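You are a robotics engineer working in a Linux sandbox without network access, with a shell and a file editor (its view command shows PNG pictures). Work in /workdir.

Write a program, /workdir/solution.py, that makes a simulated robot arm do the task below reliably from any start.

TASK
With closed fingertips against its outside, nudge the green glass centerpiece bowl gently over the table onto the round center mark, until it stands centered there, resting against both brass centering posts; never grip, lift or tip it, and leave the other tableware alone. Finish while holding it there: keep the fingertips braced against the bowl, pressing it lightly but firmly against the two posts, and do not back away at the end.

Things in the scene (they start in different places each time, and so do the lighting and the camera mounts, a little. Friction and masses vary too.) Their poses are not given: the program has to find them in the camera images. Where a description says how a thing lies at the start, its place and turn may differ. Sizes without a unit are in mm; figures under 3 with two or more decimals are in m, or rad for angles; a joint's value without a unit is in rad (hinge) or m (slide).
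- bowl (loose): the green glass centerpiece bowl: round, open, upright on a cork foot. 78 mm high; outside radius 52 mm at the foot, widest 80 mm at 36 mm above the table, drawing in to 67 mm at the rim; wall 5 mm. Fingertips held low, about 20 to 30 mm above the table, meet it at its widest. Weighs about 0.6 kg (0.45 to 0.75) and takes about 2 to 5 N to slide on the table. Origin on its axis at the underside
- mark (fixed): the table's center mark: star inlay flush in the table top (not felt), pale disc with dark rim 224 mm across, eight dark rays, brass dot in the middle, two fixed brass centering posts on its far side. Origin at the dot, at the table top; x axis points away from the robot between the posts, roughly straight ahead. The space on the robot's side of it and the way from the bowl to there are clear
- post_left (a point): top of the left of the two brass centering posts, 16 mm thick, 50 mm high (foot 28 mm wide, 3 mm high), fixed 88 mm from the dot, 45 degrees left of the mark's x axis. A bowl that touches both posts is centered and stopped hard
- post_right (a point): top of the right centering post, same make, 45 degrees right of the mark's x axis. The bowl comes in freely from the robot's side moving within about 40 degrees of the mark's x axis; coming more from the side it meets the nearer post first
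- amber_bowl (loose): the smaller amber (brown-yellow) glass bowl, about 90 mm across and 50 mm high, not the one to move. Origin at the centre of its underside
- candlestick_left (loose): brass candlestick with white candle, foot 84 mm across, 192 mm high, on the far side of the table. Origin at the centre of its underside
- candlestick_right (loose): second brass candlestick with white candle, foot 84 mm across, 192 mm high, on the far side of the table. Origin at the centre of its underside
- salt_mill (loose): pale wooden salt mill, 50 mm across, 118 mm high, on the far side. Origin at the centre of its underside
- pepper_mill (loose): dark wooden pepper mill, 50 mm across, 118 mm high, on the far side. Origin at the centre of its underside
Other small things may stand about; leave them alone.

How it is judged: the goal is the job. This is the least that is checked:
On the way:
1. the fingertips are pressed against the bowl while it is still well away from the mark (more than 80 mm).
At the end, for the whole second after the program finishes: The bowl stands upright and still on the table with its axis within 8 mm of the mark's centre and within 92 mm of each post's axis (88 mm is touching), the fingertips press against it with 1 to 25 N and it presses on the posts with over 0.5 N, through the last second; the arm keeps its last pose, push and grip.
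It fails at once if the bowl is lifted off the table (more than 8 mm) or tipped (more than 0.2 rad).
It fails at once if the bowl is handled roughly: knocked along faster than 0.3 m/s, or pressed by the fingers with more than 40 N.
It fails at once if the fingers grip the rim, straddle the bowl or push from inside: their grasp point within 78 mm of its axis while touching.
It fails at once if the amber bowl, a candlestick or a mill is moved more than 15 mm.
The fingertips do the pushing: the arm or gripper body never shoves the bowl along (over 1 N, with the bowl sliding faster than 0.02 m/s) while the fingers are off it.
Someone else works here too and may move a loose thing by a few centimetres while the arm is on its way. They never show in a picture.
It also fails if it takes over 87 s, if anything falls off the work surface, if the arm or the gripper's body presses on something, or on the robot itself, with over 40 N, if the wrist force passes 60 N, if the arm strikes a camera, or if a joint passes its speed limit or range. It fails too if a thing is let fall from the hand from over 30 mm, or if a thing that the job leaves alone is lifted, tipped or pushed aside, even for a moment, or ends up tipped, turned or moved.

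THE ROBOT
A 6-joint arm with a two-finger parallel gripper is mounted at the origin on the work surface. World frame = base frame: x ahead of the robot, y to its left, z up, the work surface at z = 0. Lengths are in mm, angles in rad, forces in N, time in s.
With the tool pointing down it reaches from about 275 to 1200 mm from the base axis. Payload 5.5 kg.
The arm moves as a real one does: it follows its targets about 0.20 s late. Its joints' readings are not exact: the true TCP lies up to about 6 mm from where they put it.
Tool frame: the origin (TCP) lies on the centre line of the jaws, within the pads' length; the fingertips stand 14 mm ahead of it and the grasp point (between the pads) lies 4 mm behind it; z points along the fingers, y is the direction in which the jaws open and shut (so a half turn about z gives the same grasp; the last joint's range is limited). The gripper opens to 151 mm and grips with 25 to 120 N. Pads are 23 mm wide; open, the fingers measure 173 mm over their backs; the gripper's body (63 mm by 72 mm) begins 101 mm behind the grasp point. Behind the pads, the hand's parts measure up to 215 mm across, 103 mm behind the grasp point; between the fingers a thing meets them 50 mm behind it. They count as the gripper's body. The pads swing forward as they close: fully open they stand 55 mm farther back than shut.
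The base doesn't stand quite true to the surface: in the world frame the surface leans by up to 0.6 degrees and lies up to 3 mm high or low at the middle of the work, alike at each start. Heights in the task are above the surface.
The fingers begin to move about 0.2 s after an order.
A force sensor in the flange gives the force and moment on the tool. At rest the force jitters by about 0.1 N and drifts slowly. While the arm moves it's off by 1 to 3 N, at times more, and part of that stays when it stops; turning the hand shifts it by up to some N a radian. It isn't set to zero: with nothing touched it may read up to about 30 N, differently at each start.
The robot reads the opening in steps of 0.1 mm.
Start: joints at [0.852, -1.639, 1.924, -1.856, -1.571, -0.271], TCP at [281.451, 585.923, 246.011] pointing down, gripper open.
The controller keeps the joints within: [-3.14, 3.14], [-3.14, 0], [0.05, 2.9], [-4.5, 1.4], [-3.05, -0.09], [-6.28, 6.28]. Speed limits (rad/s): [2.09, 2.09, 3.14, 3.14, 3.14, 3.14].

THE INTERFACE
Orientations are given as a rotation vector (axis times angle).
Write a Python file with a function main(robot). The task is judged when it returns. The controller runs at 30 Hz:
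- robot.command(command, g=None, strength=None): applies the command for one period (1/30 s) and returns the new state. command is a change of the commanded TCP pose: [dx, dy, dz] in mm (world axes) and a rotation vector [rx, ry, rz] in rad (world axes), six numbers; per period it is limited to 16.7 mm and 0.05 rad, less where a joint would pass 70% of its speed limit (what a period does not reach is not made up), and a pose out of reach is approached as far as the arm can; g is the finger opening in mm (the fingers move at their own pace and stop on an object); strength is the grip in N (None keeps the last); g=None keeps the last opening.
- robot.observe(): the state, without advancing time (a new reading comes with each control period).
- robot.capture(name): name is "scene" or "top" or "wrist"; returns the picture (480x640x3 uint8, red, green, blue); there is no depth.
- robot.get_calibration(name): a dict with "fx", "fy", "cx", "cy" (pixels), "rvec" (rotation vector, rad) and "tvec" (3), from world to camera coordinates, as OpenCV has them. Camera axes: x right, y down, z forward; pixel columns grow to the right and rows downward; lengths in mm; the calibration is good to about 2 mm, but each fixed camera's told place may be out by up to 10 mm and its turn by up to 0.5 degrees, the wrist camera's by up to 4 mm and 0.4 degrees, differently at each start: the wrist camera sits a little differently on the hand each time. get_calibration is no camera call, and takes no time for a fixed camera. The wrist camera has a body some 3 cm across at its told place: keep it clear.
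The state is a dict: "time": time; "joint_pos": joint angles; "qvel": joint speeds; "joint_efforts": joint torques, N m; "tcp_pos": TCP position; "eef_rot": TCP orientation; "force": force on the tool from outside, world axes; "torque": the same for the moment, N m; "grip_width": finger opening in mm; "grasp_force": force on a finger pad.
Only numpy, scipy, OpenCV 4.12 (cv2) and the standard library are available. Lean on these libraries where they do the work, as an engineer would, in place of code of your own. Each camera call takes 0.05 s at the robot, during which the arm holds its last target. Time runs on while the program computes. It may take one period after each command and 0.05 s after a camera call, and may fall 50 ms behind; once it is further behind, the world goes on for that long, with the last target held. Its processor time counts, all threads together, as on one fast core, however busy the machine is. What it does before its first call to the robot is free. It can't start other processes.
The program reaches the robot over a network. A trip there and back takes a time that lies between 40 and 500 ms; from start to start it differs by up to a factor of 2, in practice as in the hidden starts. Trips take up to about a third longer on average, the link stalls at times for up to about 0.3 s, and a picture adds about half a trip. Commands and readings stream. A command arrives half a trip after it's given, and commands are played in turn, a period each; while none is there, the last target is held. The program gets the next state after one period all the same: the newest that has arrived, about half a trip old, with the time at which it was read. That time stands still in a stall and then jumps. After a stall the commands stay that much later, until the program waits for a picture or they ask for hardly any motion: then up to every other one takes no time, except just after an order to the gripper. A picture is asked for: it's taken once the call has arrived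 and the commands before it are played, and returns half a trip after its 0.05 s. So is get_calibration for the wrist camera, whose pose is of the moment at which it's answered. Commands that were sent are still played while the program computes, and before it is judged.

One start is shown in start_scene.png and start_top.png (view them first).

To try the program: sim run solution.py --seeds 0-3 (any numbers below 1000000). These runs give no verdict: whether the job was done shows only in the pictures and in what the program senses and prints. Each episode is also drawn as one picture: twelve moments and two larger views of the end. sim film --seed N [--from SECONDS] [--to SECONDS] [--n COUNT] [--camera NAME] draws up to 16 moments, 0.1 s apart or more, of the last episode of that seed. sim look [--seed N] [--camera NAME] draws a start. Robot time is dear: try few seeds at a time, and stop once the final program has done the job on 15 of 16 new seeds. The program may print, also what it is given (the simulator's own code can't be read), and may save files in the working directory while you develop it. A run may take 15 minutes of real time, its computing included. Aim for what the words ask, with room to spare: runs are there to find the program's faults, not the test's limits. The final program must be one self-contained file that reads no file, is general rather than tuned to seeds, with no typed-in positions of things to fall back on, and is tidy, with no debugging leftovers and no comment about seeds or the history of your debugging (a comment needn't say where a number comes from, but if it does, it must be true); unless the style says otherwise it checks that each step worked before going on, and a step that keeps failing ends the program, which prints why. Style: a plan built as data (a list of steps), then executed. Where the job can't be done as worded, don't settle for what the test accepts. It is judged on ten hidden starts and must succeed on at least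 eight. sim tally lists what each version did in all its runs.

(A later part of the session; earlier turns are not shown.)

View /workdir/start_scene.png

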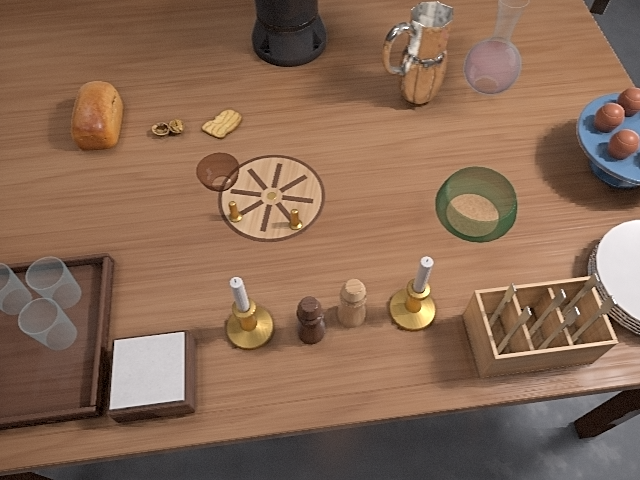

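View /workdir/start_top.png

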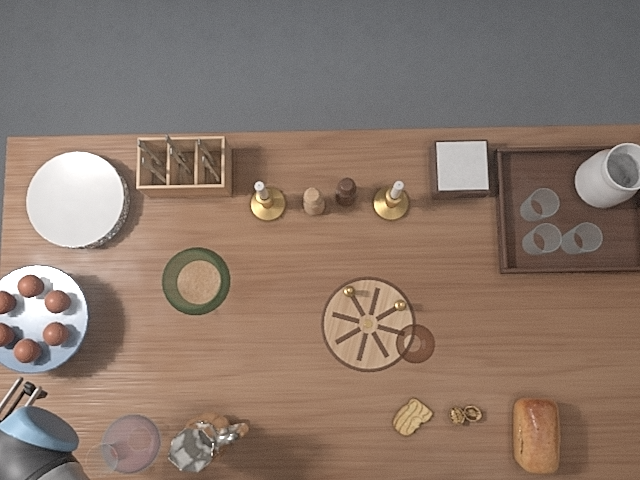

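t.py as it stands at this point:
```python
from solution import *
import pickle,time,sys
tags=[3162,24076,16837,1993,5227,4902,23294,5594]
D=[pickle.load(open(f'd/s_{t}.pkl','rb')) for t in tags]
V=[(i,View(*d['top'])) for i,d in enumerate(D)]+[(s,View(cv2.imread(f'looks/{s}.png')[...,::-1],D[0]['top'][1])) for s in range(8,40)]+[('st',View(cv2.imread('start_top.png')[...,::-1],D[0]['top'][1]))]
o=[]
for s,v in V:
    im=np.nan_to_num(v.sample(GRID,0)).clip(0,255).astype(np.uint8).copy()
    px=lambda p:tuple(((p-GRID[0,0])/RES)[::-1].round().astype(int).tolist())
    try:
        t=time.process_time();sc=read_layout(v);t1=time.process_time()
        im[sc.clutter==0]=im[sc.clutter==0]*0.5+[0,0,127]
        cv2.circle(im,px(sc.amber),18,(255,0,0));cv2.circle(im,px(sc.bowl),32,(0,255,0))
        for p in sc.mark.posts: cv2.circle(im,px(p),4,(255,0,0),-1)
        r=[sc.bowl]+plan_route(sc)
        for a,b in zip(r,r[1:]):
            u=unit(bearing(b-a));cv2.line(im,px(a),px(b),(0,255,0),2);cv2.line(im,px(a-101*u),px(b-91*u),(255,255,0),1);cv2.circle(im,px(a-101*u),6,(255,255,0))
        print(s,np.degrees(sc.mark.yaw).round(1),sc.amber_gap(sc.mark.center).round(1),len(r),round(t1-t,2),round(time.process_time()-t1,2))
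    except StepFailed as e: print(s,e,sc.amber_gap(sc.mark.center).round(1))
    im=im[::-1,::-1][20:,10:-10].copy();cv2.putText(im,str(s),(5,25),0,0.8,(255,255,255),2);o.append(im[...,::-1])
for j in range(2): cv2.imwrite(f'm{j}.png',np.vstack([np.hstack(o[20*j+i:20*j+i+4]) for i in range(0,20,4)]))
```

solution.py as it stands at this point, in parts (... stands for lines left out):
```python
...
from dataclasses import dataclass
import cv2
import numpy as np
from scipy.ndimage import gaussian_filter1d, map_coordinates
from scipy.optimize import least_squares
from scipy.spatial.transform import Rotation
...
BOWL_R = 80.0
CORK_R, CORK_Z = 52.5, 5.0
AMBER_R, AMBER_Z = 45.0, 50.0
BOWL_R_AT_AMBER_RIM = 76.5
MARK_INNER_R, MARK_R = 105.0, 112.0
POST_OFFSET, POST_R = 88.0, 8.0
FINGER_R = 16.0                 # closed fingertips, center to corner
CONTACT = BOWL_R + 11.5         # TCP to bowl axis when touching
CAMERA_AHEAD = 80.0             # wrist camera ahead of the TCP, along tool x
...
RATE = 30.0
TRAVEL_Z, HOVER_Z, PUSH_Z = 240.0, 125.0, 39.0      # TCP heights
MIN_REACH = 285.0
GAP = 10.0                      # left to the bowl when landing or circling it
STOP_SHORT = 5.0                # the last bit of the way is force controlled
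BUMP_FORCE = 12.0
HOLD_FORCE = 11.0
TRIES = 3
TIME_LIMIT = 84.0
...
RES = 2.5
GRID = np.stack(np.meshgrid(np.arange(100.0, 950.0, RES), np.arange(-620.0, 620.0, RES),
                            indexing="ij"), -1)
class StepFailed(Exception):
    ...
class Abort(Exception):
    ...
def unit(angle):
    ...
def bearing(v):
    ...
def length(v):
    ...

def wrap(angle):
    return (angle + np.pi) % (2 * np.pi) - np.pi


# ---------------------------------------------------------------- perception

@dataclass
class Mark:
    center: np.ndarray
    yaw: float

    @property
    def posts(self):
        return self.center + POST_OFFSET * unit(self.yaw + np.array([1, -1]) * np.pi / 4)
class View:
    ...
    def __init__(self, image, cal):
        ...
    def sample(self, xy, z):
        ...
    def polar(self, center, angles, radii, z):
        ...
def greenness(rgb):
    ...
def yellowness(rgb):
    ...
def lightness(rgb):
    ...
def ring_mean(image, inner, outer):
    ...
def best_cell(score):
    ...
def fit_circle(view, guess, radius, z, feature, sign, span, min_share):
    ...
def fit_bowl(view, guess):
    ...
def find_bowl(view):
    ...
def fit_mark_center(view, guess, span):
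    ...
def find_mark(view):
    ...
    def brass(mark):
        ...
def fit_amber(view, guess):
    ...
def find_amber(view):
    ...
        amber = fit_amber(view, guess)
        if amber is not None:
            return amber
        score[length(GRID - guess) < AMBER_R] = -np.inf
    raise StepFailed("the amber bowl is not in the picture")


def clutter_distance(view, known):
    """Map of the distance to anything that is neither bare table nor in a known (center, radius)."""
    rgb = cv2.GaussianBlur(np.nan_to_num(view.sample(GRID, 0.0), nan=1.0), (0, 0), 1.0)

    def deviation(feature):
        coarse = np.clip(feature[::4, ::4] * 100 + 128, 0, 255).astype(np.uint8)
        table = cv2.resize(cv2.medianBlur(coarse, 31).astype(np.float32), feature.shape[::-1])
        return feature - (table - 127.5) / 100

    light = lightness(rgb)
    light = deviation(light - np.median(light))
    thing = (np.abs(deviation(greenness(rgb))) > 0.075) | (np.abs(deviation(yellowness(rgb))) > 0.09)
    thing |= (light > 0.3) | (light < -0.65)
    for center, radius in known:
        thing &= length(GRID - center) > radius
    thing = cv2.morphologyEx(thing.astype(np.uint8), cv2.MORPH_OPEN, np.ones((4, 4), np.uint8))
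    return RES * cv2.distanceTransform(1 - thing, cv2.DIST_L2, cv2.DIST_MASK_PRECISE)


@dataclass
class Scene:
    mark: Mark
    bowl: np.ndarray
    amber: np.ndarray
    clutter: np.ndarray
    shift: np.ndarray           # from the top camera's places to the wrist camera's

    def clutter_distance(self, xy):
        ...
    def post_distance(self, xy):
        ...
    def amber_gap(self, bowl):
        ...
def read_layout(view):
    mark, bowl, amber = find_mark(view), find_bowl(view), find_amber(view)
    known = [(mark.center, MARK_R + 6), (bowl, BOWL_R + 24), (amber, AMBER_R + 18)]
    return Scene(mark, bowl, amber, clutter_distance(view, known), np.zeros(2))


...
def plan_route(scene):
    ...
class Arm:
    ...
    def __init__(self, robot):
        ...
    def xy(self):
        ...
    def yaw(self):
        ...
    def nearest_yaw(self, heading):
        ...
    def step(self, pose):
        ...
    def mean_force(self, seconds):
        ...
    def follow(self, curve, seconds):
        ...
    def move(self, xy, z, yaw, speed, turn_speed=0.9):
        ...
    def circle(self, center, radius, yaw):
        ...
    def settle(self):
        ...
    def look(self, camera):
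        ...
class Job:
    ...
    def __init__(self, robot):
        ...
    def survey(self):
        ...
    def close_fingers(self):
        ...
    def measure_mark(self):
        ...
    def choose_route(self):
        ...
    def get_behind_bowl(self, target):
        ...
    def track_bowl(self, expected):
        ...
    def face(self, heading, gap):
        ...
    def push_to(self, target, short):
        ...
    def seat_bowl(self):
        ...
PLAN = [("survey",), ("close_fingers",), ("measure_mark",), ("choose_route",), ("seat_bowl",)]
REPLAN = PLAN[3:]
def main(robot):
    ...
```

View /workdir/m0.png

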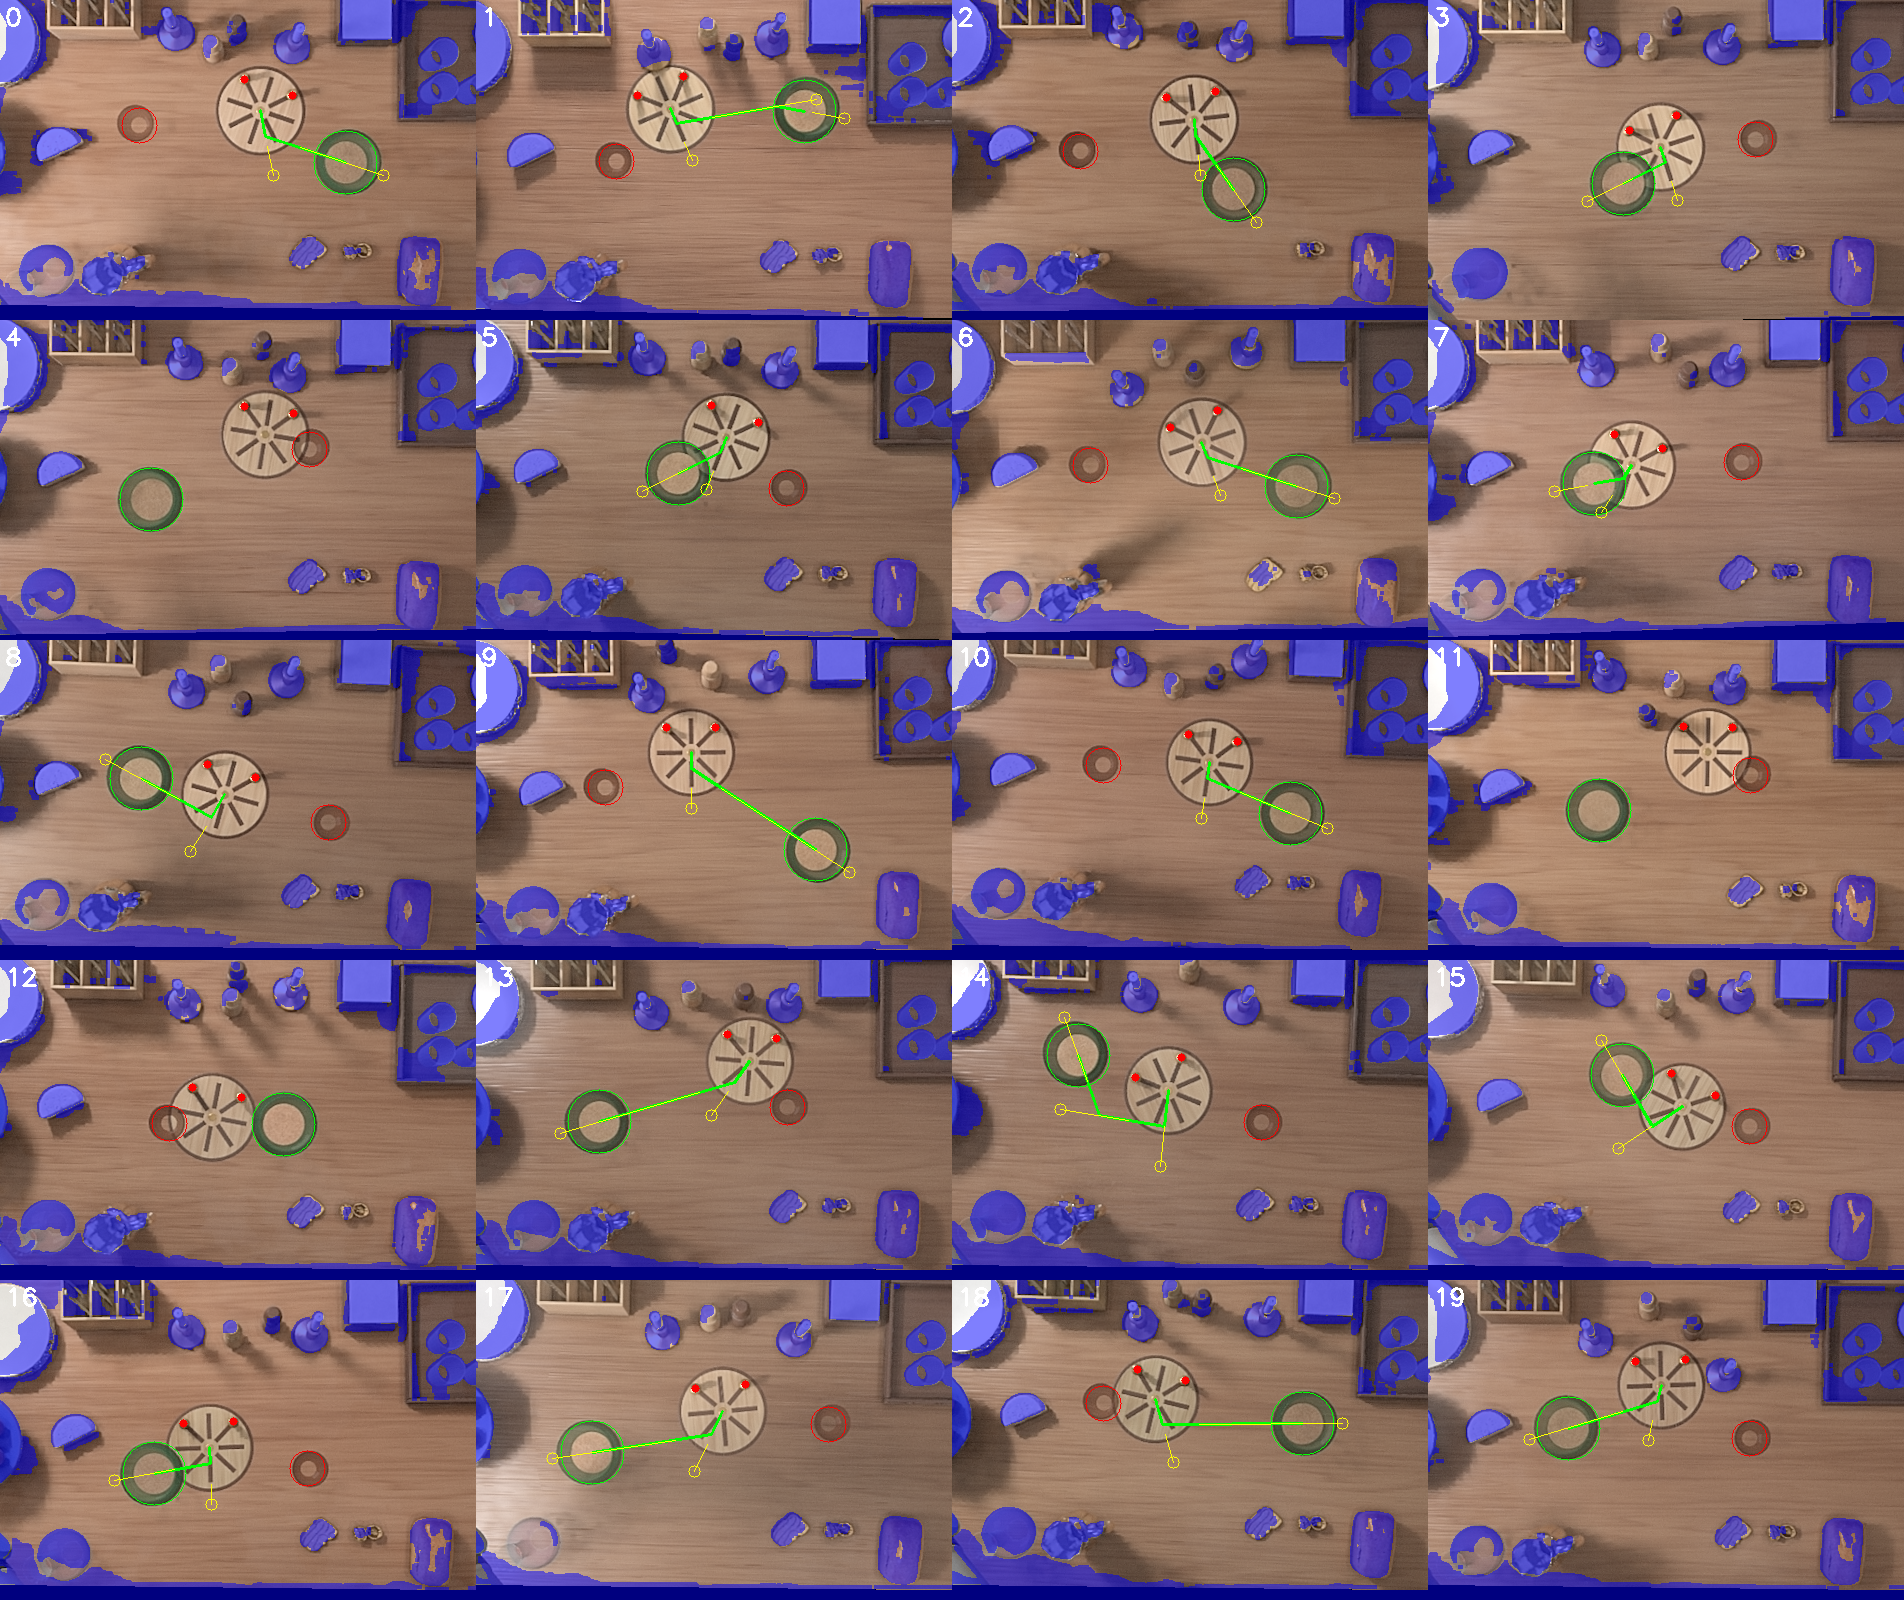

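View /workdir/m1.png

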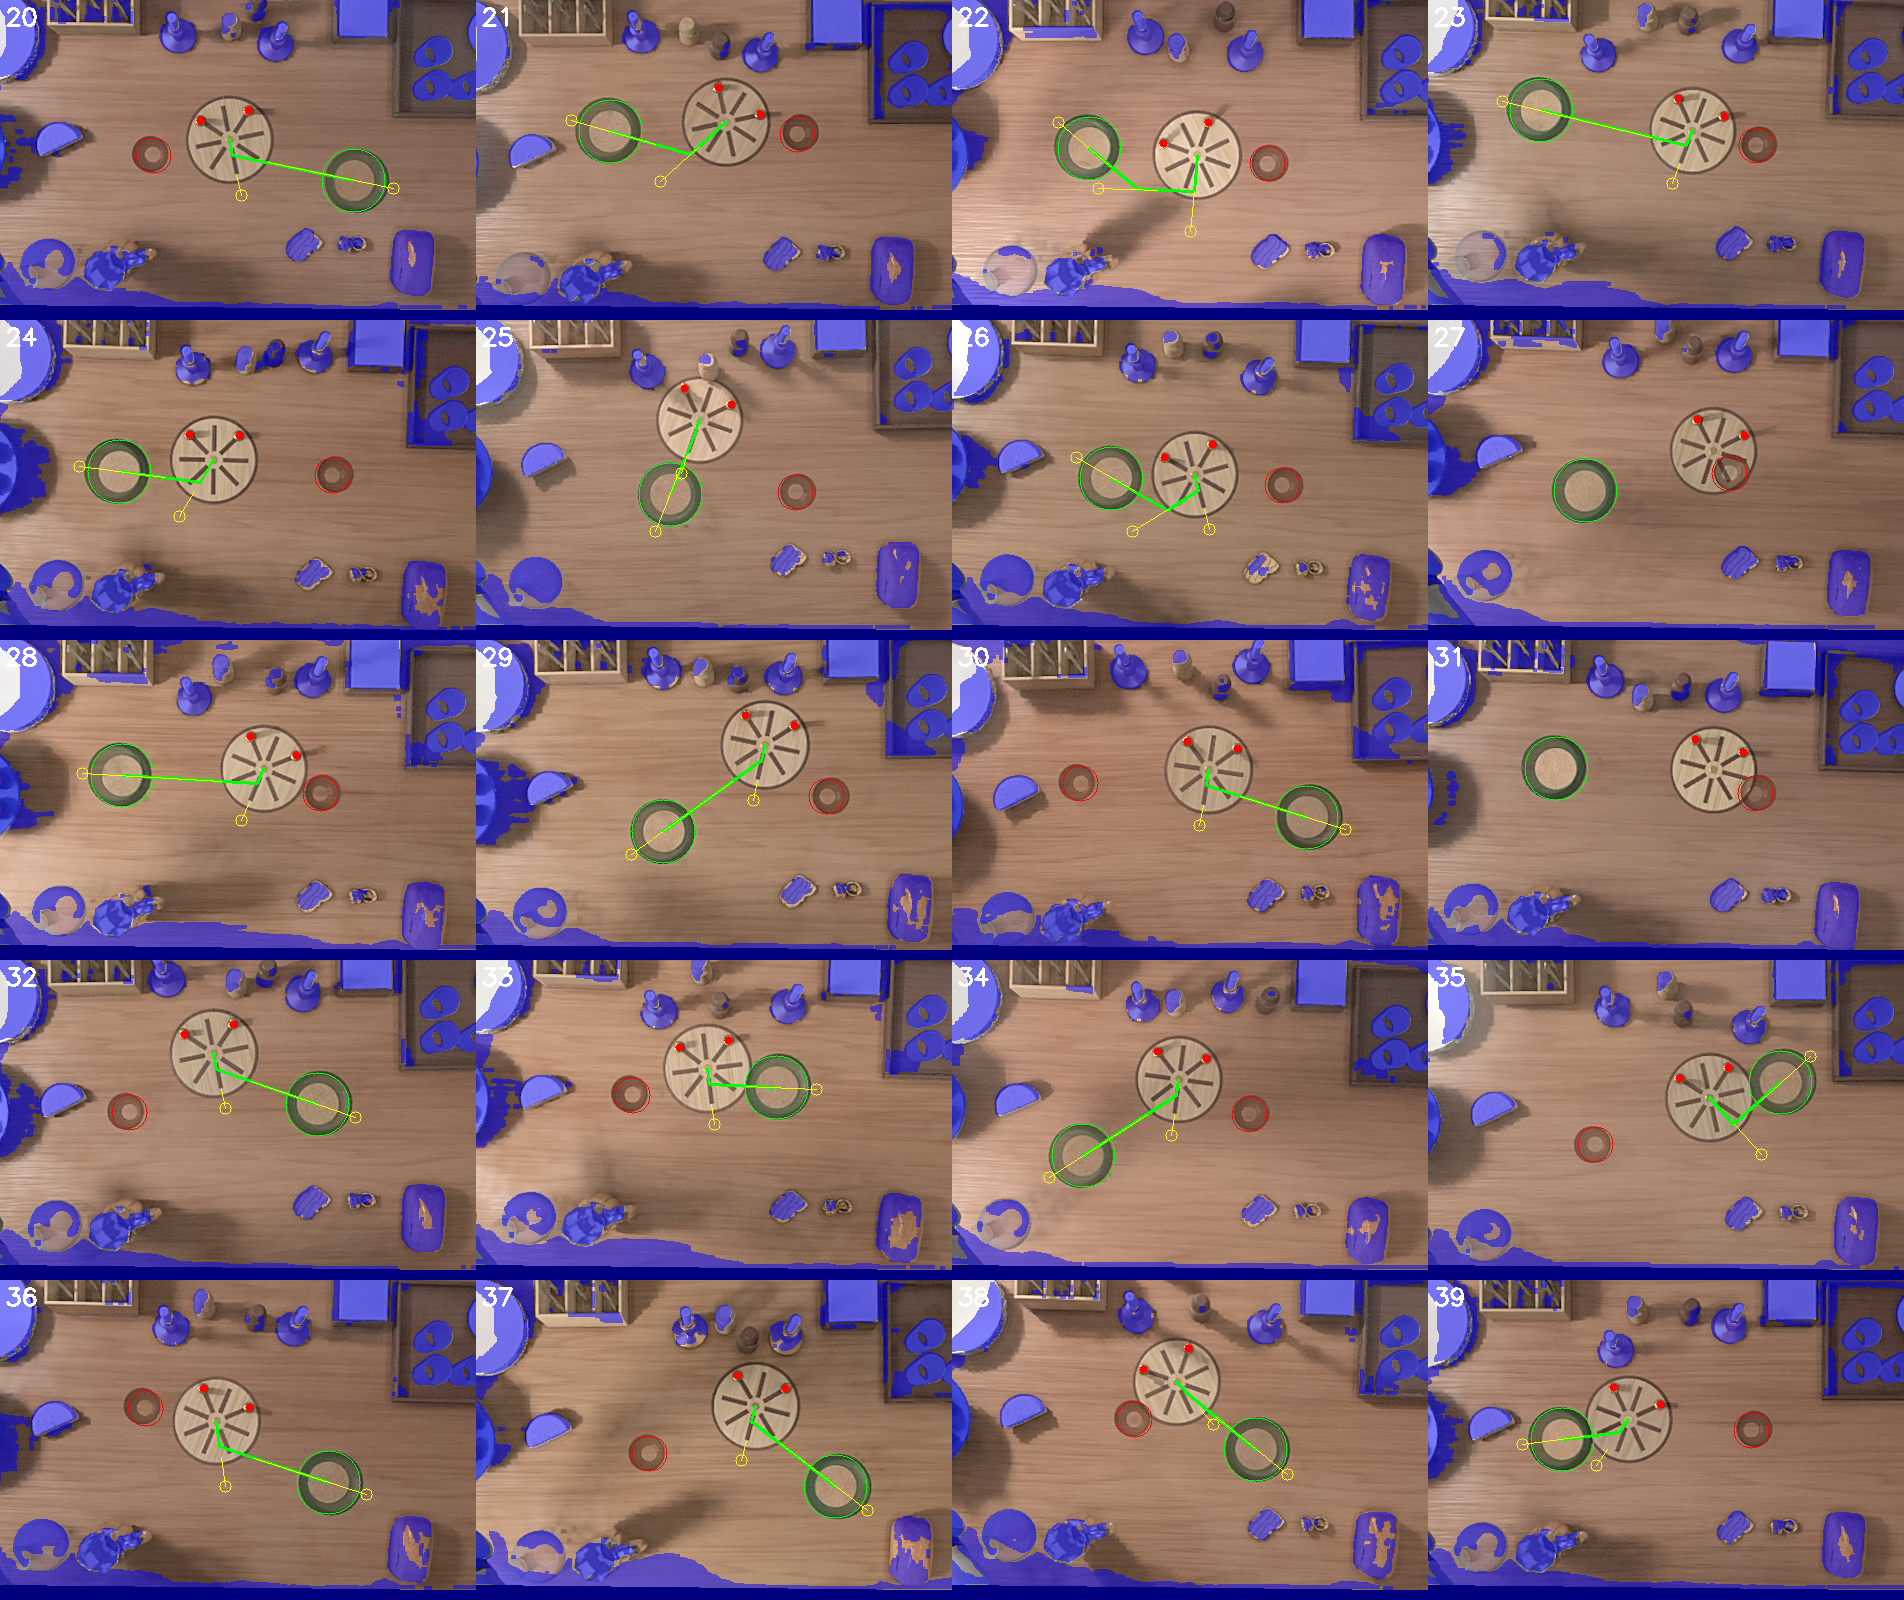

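```bash
cd /workdir; python3 - <<'E'
s=open('solution.py').read()
a=s.index('def clutter_distance(view');b=s.index('@dataclass\nclass Scene')
s=s[:a]+'''def clutter_distance(view, known):
    """Map of the distance to things on the table, other than the known (center, radius) ones.

    Things show by a color that is not the wood's, or by outlines sharper than grain and shadows.
    """
    rgb = view.sample(GRID, 0.0)
    unseen = np.isnan(rgb[..., 0])
    rgb[unseen] = np.median(rgb[~unseen][::50], axis=0)
    rgb = cv2.GaussianBlur(rgb, (0, 0), 0.8)
    tinted = np.zeros_like(unseen)
    for tint, limit in ((greenness(rgb), 0.13), (yellowness(rgb), 0.16)):
        tinted |= np.abs(tint - np.median(tint[::4, ::4])) > limit
    light = lightness(rgb)
    light = np.clip(128 + 70 * (light - np.median(light[::4, ::4])), 0, 255).astype(np.uint8)
    thing = tinted | unseen | (cv2.Canny(light, 40, 75, L2gradient=True) > 0)
    for center, radius in known:
        thing &= length(GRID - center) > radius
    _, labels, stats, _ = cv2.connectedComponentsWithStats(thing.astype(np.uint8))
    thing &= stats[labels, cv2.CC_STAT_AREA] >= 15
    return RES * cv2.distanceTransform((~thing).astype(np.uint8), cv2.DIST_L2, cv2.DIST_MASK_PRECISE)


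'''+s[b:]
s=s.replace("known = [(mark.center, MARK_R + 6), (bowl, BOWL_R + 24)","known = [(mark.center, MARK_R + 8), (bowl, BOWL_R + 24)")
open('solution.py','w').write(s)
E
python3 t.py | awk '{printf "%s | ", $0}'
```

View /workdir/m0.png

View /workdir/m1.png

```text
0 -18.7 184.0 3 0.37 0.32 | 1 23.3 66.8 3 0.31 0.16 | 2 6.8 172.6 3 0.34 0.13 | 3 17.8 116.7 3 0.3 0.1 | 4 there is no clear route from the bowl to the mark -5.2 | 5 -20.8 75.8 3 0.3 0.12 | 6 19.2 162.2 3 0.31 0.13 | 7 -16.8 153.5 3 0.33 0.12 | 8 -15.8 146.8 4 0.32 0.11 | 9 0.4 109.8 3 0.31 0.12 | 10 -8.2 143.0 3 0.31 0.11 | 11 there is no clear route from the bowl to the mark -0.3 | 12 there is no clear route from the bowl to the mark -13.1 | 13 -4.9 27.2 3 0.31 0.12 | 14 23.9 125.2 4 0.3 0.11 | 15 -27.2 52.7 3 0.31 0.11 | 16 2.1 129.5 3 0.3 0.11 | 17 5.2 144.3 3 0.3 0.11 | 18 -13.8 7.6 3 0.34 0.12 | 19 1.9 136.5 4 0.31 0.12 | 20 11.6 72.8 3 0.31 0.11 | 21 -32.8 60.4 4 0.34 0.15 | 22 25.4 55.2 4 0.3 0.11 | 23 -20.7 41.5 3 0.32 0.11 | 24 -1.4 176.8 4 0.29 0.11 | 25 -19.2 177.8 3 0.32 0.12 | 26 15.0 98.5 4 0.35 0.31 | 27 there is no clear route from the bowl to the mark -51.6 | 28 -23.2 32.4 3 0.35 0.11 | 29 -12.2 80.5 3 0.29 0.11 | 30 -9.0 200.0 3 0.35 0.12 | 31 there is no clear route from the bowl to the mark -1.5 | 32 11.7 135.0 3 0.33 0.12 | 33 7.2 77.0 3 0.33 0.12 | 34 -7.7 74.5 3 0.34 0.12 | 35 12.3 188.1 4 0.34 0.12 | 36 -22.5 58.9 3 0.33 0.11 | 37 -14.5 169.2 3 0.29 0.11 | 38 25.5 21.3 3 0.32 0.11 | 39 -20.1 186.3 4 0.31 0.09 | st there is no clear route from the bowl to the mark -11.0 |
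```

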